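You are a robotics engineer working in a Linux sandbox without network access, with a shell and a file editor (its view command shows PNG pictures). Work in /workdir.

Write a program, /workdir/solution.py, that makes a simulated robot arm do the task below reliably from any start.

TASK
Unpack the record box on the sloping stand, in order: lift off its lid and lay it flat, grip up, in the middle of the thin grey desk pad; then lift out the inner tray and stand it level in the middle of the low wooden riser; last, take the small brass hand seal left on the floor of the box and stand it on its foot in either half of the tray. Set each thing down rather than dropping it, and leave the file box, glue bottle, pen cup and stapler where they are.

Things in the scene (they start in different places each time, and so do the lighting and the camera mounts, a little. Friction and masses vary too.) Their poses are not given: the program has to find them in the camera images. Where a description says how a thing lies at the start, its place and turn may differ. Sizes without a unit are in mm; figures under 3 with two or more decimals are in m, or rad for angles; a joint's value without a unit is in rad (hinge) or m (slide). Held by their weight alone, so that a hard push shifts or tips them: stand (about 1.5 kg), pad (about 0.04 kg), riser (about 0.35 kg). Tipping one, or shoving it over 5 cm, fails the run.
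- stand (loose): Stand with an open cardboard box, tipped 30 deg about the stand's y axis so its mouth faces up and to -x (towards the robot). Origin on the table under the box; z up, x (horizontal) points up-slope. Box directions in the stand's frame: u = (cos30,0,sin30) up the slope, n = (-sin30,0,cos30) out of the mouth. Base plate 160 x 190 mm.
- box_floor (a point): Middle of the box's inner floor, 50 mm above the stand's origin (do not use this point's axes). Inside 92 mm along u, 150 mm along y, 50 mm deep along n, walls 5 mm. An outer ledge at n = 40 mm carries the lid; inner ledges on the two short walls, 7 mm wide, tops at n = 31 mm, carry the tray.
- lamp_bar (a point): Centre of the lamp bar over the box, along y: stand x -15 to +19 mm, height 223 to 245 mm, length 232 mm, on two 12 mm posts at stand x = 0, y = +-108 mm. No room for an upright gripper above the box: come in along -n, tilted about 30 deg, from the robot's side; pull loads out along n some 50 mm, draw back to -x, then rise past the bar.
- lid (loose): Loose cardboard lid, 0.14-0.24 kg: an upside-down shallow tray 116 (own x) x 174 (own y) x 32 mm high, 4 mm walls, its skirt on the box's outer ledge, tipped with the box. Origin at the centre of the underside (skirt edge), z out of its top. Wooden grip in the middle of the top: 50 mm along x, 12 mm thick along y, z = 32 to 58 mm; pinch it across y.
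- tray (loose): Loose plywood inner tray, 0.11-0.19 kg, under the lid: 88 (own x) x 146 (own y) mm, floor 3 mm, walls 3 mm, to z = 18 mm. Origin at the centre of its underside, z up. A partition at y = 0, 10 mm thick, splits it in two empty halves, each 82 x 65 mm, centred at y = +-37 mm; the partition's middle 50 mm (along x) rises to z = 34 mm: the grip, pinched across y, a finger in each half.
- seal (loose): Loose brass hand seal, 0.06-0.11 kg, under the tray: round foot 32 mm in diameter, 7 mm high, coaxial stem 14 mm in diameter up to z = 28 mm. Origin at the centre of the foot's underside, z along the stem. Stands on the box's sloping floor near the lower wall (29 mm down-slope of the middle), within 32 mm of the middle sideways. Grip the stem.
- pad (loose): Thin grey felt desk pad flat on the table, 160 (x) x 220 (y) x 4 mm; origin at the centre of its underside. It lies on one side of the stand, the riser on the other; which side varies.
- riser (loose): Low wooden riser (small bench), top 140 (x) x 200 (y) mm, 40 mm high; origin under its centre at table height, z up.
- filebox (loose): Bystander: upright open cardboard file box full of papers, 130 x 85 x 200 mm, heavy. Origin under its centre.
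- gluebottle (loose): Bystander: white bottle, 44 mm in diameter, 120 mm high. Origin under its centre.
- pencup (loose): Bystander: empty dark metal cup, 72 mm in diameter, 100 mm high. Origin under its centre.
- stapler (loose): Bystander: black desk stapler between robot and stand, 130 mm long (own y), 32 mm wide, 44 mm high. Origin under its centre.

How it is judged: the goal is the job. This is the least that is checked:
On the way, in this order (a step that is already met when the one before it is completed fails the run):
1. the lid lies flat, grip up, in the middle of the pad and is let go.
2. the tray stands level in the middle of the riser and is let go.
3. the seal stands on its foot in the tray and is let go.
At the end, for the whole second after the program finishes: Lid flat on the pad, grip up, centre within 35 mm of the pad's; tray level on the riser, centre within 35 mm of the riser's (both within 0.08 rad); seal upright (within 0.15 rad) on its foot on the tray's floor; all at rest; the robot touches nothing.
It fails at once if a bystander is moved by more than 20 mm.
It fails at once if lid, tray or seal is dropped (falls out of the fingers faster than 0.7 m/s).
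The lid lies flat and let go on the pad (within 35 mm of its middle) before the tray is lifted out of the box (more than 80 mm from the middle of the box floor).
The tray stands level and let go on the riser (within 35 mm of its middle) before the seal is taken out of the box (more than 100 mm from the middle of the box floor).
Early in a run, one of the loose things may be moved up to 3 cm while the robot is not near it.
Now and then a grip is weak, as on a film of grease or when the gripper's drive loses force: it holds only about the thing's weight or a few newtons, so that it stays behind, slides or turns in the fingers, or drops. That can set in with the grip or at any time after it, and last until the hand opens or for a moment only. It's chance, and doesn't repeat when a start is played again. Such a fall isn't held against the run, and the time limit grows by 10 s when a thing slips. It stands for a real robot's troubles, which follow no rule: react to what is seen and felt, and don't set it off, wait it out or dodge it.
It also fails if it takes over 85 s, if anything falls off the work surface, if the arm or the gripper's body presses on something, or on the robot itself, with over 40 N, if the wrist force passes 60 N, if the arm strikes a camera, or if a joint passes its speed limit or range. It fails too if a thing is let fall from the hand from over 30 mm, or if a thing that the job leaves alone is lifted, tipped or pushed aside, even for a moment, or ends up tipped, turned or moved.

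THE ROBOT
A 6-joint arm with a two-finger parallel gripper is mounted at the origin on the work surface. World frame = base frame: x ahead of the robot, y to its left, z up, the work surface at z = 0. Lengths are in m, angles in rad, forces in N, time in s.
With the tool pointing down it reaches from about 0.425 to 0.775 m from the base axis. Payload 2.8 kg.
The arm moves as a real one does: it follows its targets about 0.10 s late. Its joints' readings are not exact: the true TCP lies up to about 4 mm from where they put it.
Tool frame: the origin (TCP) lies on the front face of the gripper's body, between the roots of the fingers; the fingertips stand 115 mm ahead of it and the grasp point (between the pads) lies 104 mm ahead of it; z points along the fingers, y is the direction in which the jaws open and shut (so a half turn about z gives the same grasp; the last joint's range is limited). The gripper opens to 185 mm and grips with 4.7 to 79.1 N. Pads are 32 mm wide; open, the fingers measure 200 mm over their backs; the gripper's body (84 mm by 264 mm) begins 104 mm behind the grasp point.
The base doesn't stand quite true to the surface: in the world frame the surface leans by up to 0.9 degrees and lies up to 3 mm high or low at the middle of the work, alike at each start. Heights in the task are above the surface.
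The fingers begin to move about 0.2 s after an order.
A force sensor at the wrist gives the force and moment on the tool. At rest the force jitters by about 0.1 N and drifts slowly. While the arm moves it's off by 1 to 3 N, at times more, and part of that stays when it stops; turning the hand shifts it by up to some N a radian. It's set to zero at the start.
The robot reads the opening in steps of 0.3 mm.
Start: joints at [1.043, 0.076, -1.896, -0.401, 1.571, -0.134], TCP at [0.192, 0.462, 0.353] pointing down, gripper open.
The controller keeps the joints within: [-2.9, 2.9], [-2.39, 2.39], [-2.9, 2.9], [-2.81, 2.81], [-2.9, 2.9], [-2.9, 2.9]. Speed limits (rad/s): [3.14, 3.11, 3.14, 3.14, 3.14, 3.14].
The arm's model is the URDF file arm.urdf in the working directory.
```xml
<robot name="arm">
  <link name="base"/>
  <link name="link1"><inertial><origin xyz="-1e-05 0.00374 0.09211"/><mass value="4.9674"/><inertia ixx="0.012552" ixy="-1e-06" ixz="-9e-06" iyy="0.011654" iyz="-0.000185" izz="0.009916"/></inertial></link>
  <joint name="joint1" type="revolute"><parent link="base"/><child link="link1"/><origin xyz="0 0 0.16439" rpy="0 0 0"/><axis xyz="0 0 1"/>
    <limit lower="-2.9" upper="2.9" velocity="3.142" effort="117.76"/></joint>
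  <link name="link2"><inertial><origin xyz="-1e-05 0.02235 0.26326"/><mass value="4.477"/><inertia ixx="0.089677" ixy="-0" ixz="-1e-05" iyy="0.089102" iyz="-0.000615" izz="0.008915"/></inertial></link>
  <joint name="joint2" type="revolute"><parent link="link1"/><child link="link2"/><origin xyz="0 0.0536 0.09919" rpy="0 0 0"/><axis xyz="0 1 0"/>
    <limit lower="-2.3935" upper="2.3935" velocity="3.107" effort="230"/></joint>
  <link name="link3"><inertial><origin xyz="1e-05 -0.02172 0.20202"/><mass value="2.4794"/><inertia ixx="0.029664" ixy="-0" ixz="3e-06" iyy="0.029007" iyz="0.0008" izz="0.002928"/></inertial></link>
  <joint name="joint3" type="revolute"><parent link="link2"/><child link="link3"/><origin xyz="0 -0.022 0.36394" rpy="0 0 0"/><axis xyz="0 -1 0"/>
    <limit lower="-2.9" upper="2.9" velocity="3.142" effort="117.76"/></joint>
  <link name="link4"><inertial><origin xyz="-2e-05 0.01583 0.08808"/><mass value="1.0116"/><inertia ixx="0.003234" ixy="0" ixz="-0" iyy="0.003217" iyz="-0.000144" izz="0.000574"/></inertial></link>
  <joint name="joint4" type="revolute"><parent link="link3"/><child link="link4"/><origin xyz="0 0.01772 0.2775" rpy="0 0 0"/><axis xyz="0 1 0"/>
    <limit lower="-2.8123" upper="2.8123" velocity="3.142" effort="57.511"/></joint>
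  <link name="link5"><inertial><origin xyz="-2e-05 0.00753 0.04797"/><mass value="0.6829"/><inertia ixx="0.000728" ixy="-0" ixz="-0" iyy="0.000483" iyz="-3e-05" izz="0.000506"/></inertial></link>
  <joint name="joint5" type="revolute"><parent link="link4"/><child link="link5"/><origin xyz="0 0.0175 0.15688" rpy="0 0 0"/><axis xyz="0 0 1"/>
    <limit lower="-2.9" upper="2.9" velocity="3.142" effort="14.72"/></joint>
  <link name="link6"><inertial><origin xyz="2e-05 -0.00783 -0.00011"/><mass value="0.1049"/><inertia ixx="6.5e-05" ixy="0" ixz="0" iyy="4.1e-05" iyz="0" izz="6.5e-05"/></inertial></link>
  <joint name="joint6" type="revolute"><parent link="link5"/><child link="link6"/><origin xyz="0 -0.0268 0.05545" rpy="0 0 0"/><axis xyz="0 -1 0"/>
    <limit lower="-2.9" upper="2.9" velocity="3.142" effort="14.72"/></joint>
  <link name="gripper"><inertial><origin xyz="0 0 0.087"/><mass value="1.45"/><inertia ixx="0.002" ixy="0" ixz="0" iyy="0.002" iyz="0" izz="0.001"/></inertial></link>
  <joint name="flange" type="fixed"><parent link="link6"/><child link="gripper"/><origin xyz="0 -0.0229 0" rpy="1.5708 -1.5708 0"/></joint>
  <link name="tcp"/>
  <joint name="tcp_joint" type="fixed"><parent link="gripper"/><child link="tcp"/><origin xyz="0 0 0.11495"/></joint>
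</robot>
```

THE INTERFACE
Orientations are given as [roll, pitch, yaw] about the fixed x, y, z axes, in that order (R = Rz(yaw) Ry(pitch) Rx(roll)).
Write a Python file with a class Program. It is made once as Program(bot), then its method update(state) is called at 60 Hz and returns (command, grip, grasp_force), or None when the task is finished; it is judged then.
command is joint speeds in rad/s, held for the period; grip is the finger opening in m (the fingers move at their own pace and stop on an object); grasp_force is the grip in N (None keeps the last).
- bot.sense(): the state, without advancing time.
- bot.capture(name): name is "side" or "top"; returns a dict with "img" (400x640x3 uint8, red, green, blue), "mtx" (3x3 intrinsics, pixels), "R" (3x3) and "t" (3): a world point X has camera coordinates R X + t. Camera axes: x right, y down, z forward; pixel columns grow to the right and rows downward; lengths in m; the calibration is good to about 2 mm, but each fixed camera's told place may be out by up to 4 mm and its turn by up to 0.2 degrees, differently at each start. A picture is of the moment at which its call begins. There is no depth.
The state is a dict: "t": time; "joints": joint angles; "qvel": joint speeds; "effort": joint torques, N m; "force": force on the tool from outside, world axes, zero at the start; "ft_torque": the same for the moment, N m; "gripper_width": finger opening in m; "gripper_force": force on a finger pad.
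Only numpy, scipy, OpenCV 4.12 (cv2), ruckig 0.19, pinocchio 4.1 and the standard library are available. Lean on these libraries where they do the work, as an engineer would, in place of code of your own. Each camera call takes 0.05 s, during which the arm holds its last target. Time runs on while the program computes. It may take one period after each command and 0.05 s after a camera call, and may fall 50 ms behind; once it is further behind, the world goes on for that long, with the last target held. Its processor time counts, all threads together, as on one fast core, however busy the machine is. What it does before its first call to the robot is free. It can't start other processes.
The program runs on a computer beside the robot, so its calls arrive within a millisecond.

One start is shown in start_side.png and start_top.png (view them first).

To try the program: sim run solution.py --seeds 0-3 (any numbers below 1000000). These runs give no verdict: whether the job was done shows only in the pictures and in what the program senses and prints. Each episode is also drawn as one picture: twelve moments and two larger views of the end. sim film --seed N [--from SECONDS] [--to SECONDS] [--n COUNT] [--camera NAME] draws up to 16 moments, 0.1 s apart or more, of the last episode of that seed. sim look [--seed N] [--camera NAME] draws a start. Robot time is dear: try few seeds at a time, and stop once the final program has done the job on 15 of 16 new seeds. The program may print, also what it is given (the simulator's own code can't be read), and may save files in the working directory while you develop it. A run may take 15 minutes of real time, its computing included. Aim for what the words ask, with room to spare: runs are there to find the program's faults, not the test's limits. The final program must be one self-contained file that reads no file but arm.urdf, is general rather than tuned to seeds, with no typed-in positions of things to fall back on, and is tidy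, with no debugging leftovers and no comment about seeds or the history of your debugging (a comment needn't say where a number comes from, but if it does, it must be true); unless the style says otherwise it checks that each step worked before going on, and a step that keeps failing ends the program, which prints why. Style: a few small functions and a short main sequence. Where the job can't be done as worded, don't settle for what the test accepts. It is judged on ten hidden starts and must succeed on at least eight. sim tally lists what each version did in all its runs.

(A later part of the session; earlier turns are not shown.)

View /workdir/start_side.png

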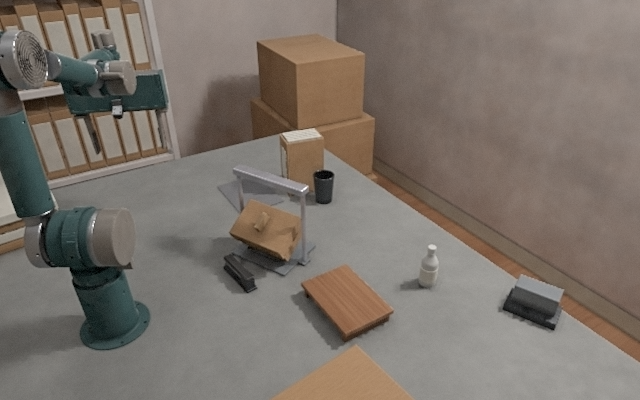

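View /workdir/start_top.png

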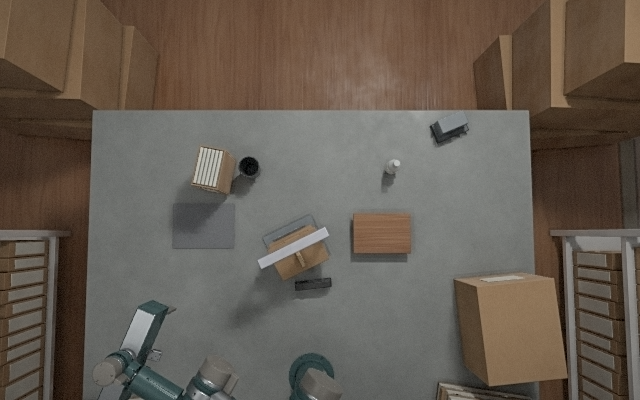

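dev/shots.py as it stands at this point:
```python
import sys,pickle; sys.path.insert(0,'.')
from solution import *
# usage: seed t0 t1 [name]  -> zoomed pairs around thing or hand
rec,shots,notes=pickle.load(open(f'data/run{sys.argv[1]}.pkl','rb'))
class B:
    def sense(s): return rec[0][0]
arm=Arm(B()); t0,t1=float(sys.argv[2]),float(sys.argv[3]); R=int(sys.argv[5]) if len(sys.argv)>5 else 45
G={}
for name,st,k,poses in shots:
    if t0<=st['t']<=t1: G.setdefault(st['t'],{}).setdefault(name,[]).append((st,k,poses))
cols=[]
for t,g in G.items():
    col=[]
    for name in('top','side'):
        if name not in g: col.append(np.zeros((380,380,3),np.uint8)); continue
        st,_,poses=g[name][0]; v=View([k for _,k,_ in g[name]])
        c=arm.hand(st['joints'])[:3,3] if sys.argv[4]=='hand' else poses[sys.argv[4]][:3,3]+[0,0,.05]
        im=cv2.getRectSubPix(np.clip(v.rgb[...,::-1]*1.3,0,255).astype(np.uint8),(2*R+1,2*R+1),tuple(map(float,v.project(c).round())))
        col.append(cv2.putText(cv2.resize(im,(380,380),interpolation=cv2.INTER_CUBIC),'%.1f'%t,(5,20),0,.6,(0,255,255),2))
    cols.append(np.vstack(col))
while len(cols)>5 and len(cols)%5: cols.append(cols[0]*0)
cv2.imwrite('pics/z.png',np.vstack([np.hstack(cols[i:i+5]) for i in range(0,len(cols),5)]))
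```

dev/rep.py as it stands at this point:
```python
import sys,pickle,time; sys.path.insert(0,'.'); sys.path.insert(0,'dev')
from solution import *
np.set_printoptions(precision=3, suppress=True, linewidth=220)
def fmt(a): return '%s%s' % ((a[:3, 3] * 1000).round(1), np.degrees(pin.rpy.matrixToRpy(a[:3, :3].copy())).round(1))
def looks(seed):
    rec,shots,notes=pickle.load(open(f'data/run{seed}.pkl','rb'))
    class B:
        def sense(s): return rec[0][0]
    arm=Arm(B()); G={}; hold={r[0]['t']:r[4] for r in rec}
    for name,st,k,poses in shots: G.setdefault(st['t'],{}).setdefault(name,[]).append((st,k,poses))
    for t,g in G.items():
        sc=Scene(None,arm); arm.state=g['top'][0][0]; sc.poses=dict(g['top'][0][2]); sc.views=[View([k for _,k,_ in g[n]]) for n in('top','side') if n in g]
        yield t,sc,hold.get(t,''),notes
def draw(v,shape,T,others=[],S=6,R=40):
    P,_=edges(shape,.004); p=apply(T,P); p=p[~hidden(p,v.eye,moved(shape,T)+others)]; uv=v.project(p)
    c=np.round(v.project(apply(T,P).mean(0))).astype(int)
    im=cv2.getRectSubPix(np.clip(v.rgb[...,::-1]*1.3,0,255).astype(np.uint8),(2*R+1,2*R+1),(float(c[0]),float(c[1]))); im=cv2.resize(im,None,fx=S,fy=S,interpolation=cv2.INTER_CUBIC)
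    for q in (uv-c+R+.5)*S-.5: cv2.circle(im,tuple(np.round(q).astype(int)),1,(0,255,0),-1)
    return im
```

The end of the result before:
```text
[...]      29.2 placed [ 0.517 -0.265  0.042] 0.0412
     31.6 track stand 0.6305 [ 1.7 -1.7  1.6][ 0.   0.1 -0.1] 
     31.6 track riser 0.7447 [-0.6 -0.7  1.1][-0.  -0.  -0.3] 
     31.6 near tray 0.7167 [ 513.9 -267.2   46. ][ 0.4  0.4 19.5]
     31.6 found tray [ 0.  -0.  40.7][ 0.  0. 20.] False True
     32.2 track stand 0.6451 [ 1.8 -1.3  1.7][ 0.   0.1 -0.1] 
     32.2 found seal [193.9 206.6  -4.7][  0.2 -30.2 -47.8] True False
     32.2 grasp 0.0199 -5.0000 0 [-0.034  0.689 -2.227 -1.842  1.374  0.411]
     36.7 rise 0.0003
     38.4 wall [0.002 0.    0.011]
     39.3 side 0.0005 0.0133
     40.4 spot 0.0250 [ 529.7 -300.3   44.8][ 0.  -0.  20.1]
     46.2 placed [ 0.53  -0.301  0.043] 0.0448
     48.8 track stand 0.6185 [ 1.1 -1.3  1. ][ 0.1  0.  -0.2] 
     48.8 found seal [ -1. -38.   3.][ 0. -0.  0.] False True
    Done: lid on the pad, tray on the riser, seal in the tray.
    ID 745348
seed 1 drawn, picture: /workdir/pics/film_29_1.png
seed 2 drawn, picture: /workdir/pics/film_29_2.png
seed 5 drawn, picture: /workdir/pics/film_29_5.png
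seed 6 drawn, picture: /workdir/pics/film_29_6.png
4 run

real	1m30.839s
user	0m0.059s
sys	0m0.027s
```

```bash
cd /workdir; python3 dev/shots.py 1 18 43 stand 45; cat > dev/tr.py <<'E'
from rep import *
rec,shots,notes=pickle.load(open(f'data/run{sys.argv[1]}.pkl','rb'))
class B:
    def sense(s): return rec[0][0]
arm=Arm(B())
for st,q,o,f,h in [r for r in rec if float(sys.argv[2])<=r[0]['t']<=float(sys.argv[3])][::int(sys.argv[4])]:
    print('%.2f w %.1f/%.0f gf %.1f/%.0f'%(st['t'],st['gripper_width']*1e3,o*1e3,st['gripper_force'],f),st['force'].round(1),st['ft_torque'].round(2),fmt(arm.hand(st['joints'])),h)
E
python3 dev/tr.py 1 24.9 28.6 5; echo; python3 dev/tr.py 2 7.6 9.6 4; echo;  python3 dev/tr.py 2 16.7 18 4
```

View /workdir/pics/z.png

View /workdir/pics/film_29_1.png

```text
24.90 w 20.4/0 gf 0.0/5 [-0.5 -0.3 -0.5] [-0.38  0.44 -0.01] [454.7  99.3  75.3][  1.9 -24.   33.4] 
24.98 w 10.2/0 gf 5.0/5 [-1.   0.9 -0.2] [-0.28  0.58  0.07] [454.6  99.1  75.3][  1.9 -24.   33.3] 
25.07 w 9.9/0 gf 40.0/40 [-3.  -1.3  6.9] [-0.57  0.34 -0.02] [454.7  99.   75.4][  1.9 -24.   33.3] 
25.15 w 9.9/0 gf 40.0/40 [-4.2 -0.6  4.3] [-0.55  0.75  0.01] [454.7  98.9  75.6][  1.9 -24.   33.3] 
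25.23 w 9.9/0 gf 40.0/40 [-4.5 -0.4  4. ] [-0.5   0.81  0.03] [454.7  98.9  75.6][  1.9 -24.   33.3] 
25.32 w 9.9/0 gf 40.0/40 [-4.1 -1.   3.9] [-0.67  0.75 -0.03] [454.7  98.9  75.6][  1.9 -24.   33.3] 
25.40 w 9.9/0 gf 40.0/40 [-4.2 -1.   3.9] [-0.67  0.76 -0.05] [454.7  98.9  75.6][  1.9 -24.   33.3] tray
25.48 w 9.9/0 gf 40.0/40 [-3.8 -1.2  4.2] [-0.66  0.66 -0.06] [454.7  98.9  75.6][  1.9 -24.   33.3] tray
25.57 w 9.9/0 gf 40.0/40 [-1.5 -1.2  3.9] [-0.72  0.13 -0.18] [454.7  98.9  75.7][  1.9 -24.   33.3] tray
25.65 w 9.9/0 gf 40.0/40 [ 3.3  0.9 -2.3] [-0.32 -0.34 -0.13] [453.8  98.5  76.6][  2.  -24.   33.3] tray
25.73 w 9.9/0 gf 40.0/40 [ 3.2  0.7 -3.2] [-0.12 -0.16 -0.07] [450.7  97.   79.3][  2.2 -23.9  33.3] tray
25.82 w 9.9/0 gf 40.0/40 [ 1.8  2.6 -2.1] [ 0.02 -0.16 -0.02] [446.7  94.3  85.1][  2.2 -23.9  33.3] tray
25.90 w 9.9/0 gf 40.0/40 [ 2.4  1.8 -1.6] [-0.05  0.01  0.06] [442.7  91.2  92. ][  2.1 -24.   33.3] tray
25.98 w 9.9/0 gf 40.0/40 [-1.8 -0.4 -1.6] [-0.53  0.65 -0.01] [439.   87.9  97.5][  2.  -24.   33.3] tray
26.07 w 9.9/0 gf 40.0/40 [ 0.1 -0.7 -0.6] [-0.49  0.62  0.  ] [437.2  86.3 101.2][  1.9 -24.1  33.3] tray
26.15 w 9.9/0 gf 40.0/40 [-0.4 -0.6 -1.6] [-0.48  0.57  0.  ] [436.8  85.9 101.8][  1.9 -24.1  33.3] tray
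26.23 w 9.9/0 gf 40.0/40 [-0.6 -0.3 -1.9] [-0.47  0.62  0.01] [436.6  85.9 101.6][  2.  -24.   33.3] tray
26.52 w 9.9/0 gf 5.0/5 [-0.8  0.  -2.1] [-0.46  0.62  0.01] [436.6  86.  101.6][  2.  -24.   33.3] tray
26.61 w 9.9/0 gf 5.0/5 [-0.7 -0.1 -2. ] [-0.49  0.59  0.02] [436.6  86.  101.5][  2.  -24.   33.3] tray
26.69 w 9.9/0 gf 5.0/5 [-1.2 -0.6 -1. ] [-0.48  0.56 -0.02] [436.1  86.  100.3][  2.1 -23.9  33.3] tray
26.77 w 9.9/0 gf 5.0/5 [-1.2 -0.6 -1.2] [-0.5   0.63  0.01] [435.8  86.2  98.2][  2.2 -23.8  33.2] tray
26.86 w 9.9/0 gf 5.0/5 [-1.3 -0.4 -1.3] [-0.5   0.58  0.  ] [437.5  87.3  96.3][  2.3 -23.8  33.1] tray
26.94 w 9.9/0 gf 5.0/5 [-0.9  0.4 -0.9] [-0.48  0.58 -0.01] [439.9  88.9  93.9][  2.3 -23.9  33.2] tray
27.02 w 10.2/0 gf 5.0/5 [-1.9  0.6  0.2] [-0.4   0.73  0.02] [442.1  90.3  91.4][  2.2 -23.9  33.2] tray
27.11 w 10.5/0 gf 5.0/5 [-1.6 -0.4  2.1] [-0.3   0.45  0.01] [444.2  91.8  89.3][  2.1 -24.   33.3] tray
27.19 w 10.5/0 gf 5.0/5 [-0.7  0.5  2.3] [-0.23  0.26  0.01] [446.5  93.2  87.3][  2.  -24.1  33.3] tray
27.27 w 10.2/0 gf 10.3/5 [-8.6 -4.2 19.1] [-0.35  0.82  0.14] [448.6  94.3  85.6][  1.9 -24.2  33.4] tray
27.36 w 10.2/0 gf 11.5/5 [-7.2 -1.6 19.3] [0.26 0.38 0.27] [450.5  94.9  85.4][  1.8 -24.4  33.5] tray
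27.44 w 10.2/50 gf 8.4/5 [-0.7 -1.1 -0.1] [-0.7   0.39 -0.08] [450.3  94.8  86. ][  1.8 -24.3  33.4] 
27.52 w 10.2/50 gf 7.6/5 [-0.2 -1.  -0.1] [-0.57  0.37 -0.04] [449.8  94.9  86.3][  1.8 -24.3  33.5] 
27.61 w 10.9/50 gf 0.0/5 [-0.6  0.1  0. ] [-0.37  0.47  0.01] [448.8  95.1  85.9][  1.9 -24.2  33.5] 
27.69 w 21.8/50 gf 0.2/5 [-0.8 -0.1  0.2] [-0.29  0.5   0.05] [448.   95.   85.7][  1.9 -24.1  33.5] 
27.77 w 36.7/50 gf 0.1/5 [-1.  -0.1  0.2] [-0.31  0.49  0.03] [447.6  94.7  85.8][  2.  -24.1  33.4] 
27.86 w 47.6/50 gf 0.0/5 [-0.7 -0.1 -0.1] [-0.37  0.45  0.02] [447.5  94.3  85.9][  2.  -24.   33.4] 
27.94 w 49.6/50 gf 0.0/5 [-0.5 -0.3 -0.1] [-0.38  0.45  0.  ] [447.4  94.   86. ][  2.  -24.   33.4] 
28.02 w 50.0/50 gf 0.0/5 [-0.5  0.  -0.3] [-0.38  0.45  0.01] [447.3  93.8  86. ][  2.  -24.   33.3] 
28.11 w 50.0/50 gf 0.0/5 [ 0.   0.3 -0.3] [-0.38  0.44 -0.01] [446.8  93.4  86.2][  2.  -24.   33.3] 
28.19 w 50.0/50 gf 0.0/5 [-0.6  0.1 -0.9] [-0.36  0.43  0.01] [445.1  92.   87.7][  2.  -23.9  33.3] 
28.27 w 50.0/50 gf 0.0/5 [-0.7 -1.5 -0.8] [-0.36  0.44  0.01] [442.4  89.8  91.8][  2.  -23.8  33.3] 
28.36 w 50.0/50 gf 0.0/5 [ 0.1 -1.1 -0.3] [-0.37  0.45  0.  ] [439.8  87.7  97. ][  1.9 -23.9  33.3] 
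28.44 w 50.0/50 gf 0.0/5 [-1.  -0.7 -0. ] [-0.37  0.47 -0.  ] [438.3  86.4 100.6][  1.8 -24.1  33.3] 
28.52 w 50.0/50 gf 0.0/5 [-0.5 -0.5  0.4] [-0.36  0.45  0.01] [437.8  86.2 101.4][  1.8 -24.1  33.3] 

7.61 w 49.3/0 gf 0.0/5 [-0.3 -0.3  0.4] [0.11 0.6  0.  ] [610.7  74.9 117.4][  0.1 -25.2 -12.2] 
7.67 w 41.1/0 gf 0.0/5 [-0.3 -0.4  0. ] [ 0.11  0.57 -0.  ] [610.4  74.9 117.2][  0.1 -25.2 -12.2] 
7.74 w 29.6/0 gf 0.0/5 [-0.5 -0.3 -0.2] [0.11 0.59 0.01] [610.3  74.9 117.1][  0.1 -25.1 -12.2] 
7.81 w 17.3/0 gf 2.5/5 [-2.8  0.   1.2] [-0.36  0.99 -0.2 ] [610.2  74.8 117.1][  0.1 -25.1 -12.2] 
7.88 w 12.2/0 gf 5.0/5 [-0.6 -0.7 -0.2] [ 0.12  0.59 -0.03] [610.   74.8 117. ][  0.1 -25.1 -12.2] 
7.94 w 12.2/0 gf 5.0/40 [-0.6 -0.2 -0.4] [0.2  0.6  0.03] [609.9  74.9 116.9][  0.1 -25.1 -12.2] 
8.01 w 11.9/0 gf 39.9/40 [-2.3  0.7  1.4] [0.54 0.77 0.17] [609.9  74.9 117. ][  0.1 -25.1 -12.2] 
8.07 w 11.9/0 gf 14.2/40 [-0.8  0.6 -0.2] [0.49 0.6  0.13] [609.9  74.9 117. ][  0.1 -25.1 -12.2] 
8.14 w 11.9/0 gf 11.3/40 [-0.7  0.7 -0.3] [0.44 0.64 0.13] [609.9  74.9 117. ][  0.1 -25.1 -12.2] 
8.21 w 11.9/0 gf 11.1/40 [-0.7  0.6 -0.5] [0.46 0.65 0.13] [609.9  74.9 117. ][  0.1 -25.1 -12.3] 
8.28 w 11.9/0 gf 11.1/40 [-0.6  0.5 -0.4] [0.44 0.64 0.13] [609.9  74.9 117. ][  0.1 -25.1 -12.3] 
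8.34 w 11.9/0 gf 11.1/40 [-0.7  0.6 -0.4] [0.43 0.63 0.11] [609.9  74.9 117. ][  0.1 -25.1 -12.3] lid
8.41 w 11.9/0 gf 11.1/40 [-0.6  0.6 -0.3] [0.45 0.66 0.14] [609.9  74.9 117. ][  0.1 -25.1 -12.3] lid
8.47 w 11.9/0 gf 11.1/40 [ 0.3 -0.1 -0.6] [0.39 0.57 0.08] [609.7  74.9 117. ][  0.1 -25.1 -12.3] lid
8.54 w 11.9/0 gf 11.1/40 [ 0.7 -0.3 -1.9] [ 0.18  0.63 -0.02] [608.7  74.8 117.7][  0.1 -25.  -12.3] lid
8.61 w 11.9/0 gf 11.1/40 [ 0.8 -0.2 -2.9] [0.28 0.52 0.2 ] [607.   74.8 120.4][  0.1 -24.9 -12.3] lid
8.68 w 11.9/0 gf 11.1/40 [ 0.6 -0.  -0.9] [0.05 0.58 0.1 ] [604.6  75.3 125.5][  0.1 -24.9 -12.3] lid
8.74 w 11.9/0 gf 11.1/40 [ 0.9 -0.6 -1.6] [-0.04  0.61 -0.  ] [602.2  75.9 132. ][  0.1 -25.1 -12.4] lid
8.81 w 8.5/0 gf 0.0/40 [-0.9 -1.3  1. ] [ 0.06  0.61 -0.03] [600.3  76.5 137.5][  0.2 -25.2 -12.4] lid
8.88 w 2.0/0 gf 0.0/40 [-0.7 -0.4  0.7] [ 0.11  0.56 -0.01] [599.4  77.2 140.7][  0.2 -25.3 -12.3] lid
8.94 w 0.3/0 gf 0.0/40 [-0.6  0.1  0.2] [0.13 0.58 0.01] [598.9  77.5 141.1][  0.2 -25.3 -12.3] lid
9.01 w 0.3/50 gf 0.0/40 [-0.7 -0.1 -0.2] [ 0.12  0.59 -0.  ] [598.5  77.5 140.6][  0.1 -25.2 -12.3] 
9.07 w 0.3/50 gf 0.0/40 [-0.5 -0.2  0. ] [0.11 0.59 0.  ] [598.4  77.5 140.5][  0.1 -25.2 -12.3] 
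9.14 w 0.3/50 gf 0.0/40 [-0.3 -0.2 -0.1] [ 0.1   0.58 -0.  ] [598.4  77.5 140.5][  0.1 -25.2 -12.3] 
9.21 w 4.4/50 gf 0.0/40 [-0.3 -0.2 -0.1] [0.1  0.58 0.  ] [598.4  77.5 140.5][  0.1 -25.2 -12.3] 
9.28 w 15.0/50 gf 0.0/40 [-0.2 -0.2 -0.1] [0.12 0.57 0.  ] [598.4  77.5 140.5][  0.1 -25.2 -12.3] 
9.34 w 26.9/50 gf 0.0/40 [-0.3 -0.2 -0. ] [ 0.1   0.59 -0.  ] [598.4  77.5 140.5][  0.1 -25.2 -12.3] 
9.41 w 39.4/50 gf 0.0/40 [-0.4 -0.2 -0.1] [0.11 0.59 0.01] [598.4  77.5 140.5][  0.1 -25.2 -12.3] 
9.47 w 47.3/50 gf 0.0/40 [-0.3 -0.2 -0.1] [0.11 0.58 0.  ] [598.4  77.5 140.5][  0.1 -25.2 -12.3] 
9.54 w 49.3/50 gf 0.0/40 [-0.2 -0.3  0. ] [ 0.1   0.56 -0.  ] [598.4  77.5 140.5][  0.1 -25.2 -12.3] 

16.71 w 11.9/0 gf 40.0/40 [-1.7  0.9  0. ] [0.56 0.83 0.3 ] [610.2  74.8 117. ][  0.1 -25.1 -12.2] 
16.77 w 11.9/0 gf 40.0/40 [ 1.8  1.  -0.3] [0.54 0.09 0.43] [610.2  74.8 117. ][  0.1 -25.1 -12.3] 
16.84 w 11.9/0 gf 40.0/40 [ 1.7  0.9 -0.5] [0.54 0.13 0.43] [610.2  74.8 117. ][  0.1 -25.1 -12.3] 
16.91 w 11.9/0 gf 40.0/40 [ 1.8  0.9 -0.4] [0.55 0.14 0.45] [610.2  74.8 117. ][  0.1 -25.1 -12.3] 
16.98 w 11.9/0 gf 40.0/40 [ 1.8  0.9 -0.5] [0.54 0.14 0.46] [610.2  74.8 117. ][  0.1 -25.1 -12.3] lid
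17.04 w 11.9/0 gf 40.0/40 [1.9 0.9 0.1] [0.5  0.06 0.49] [610.2  74.8 117. ][  0.1 -25.1 -12.3] lid
17.11 w 11.9/0 gf 40.0/40 [ 2.5  1.2 -0.3] [ 0.53 -0.06  0.44] [610.1  74.8 117. ][  0.1 -25.1 -12.3] lid
17.18 w 11.9/0 gf 40.0/40 [ 3.6 -0.2 -2.1] [ 0.26 -0.24  0.23] [609.6  74.7 117.2][  0.1 -25.  -12.3] lid
17.24 w 11.9/0 gf 40.0/40 [ 3.7 -0.4 -3. ] [ 0.04 -0.01  0.07] [608.1  74.6 118.5][  0.1 -24.9 -12.4] lid
17.31 w 11.9/0 gf 40.0/40 [ 2.2 -0.7 -2.1] [0.05 0.35 0.02] [605.8  74.9 122.2][  0.1 -24.9 -12.4] lid
17.38 w 11.9/0 gf 40.0/40 [-0.5  1.7 -2. ] [0.17 0.83 0.  ] [602.9  75.7 127.8][  0.1 -24.9 -12.3] lid
17.44 w 11.9/0 gf 40.0/40 [-1.   0.1 -2.7] [ 0.16  0.81 -0.  ] [600.6  76.6 134. ][  0.1 -25.  -12.3] lid
17.51 w 11.9/0 gf 40.0/40 [-0.7 -0.3 -1.6] [0.17 0.8  0.01] [599.4  77.3 138.7][  0.2 -25.2 -12.3] lid
17.57 w 11.9/0 gf 40.0/40 [-0.3  0.1 -1.2] [0.17 0.77 0.  ] [598.8  77.6 140.5][  0.2 -25.3 -12.3] lid
17.64 w 11.9/0 gf 40.0/40 [-0.6 -0.3 -2.1] [ 0.18  0.82 -0.  ] [598.6  77.7 140.2][  0.1 -25.2 -12.3] lid
17.71 w 11.9/0 gf 40.0/40 [-0.3 -0.5 -2. ] [0.15 0.77 0.  ] [598.6  77.6 140.1][  0.1 -25.2 -12.3] lid
17.93 w 11.9/0 gf 40.0/40 [-0.5 -0.2 -2. ] [0.16 0.78 0.01] [598.6  77.6 140.1][  0.1 -25.2 -12.3] lid
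17.99 w 11.9/0 gf 40.0/40 [-0.6 -0.2 -1.8] [0.16 0.8  0.  ] [598.6  77.6 140.1][  0.1 -25.2 -12.3] lid
```

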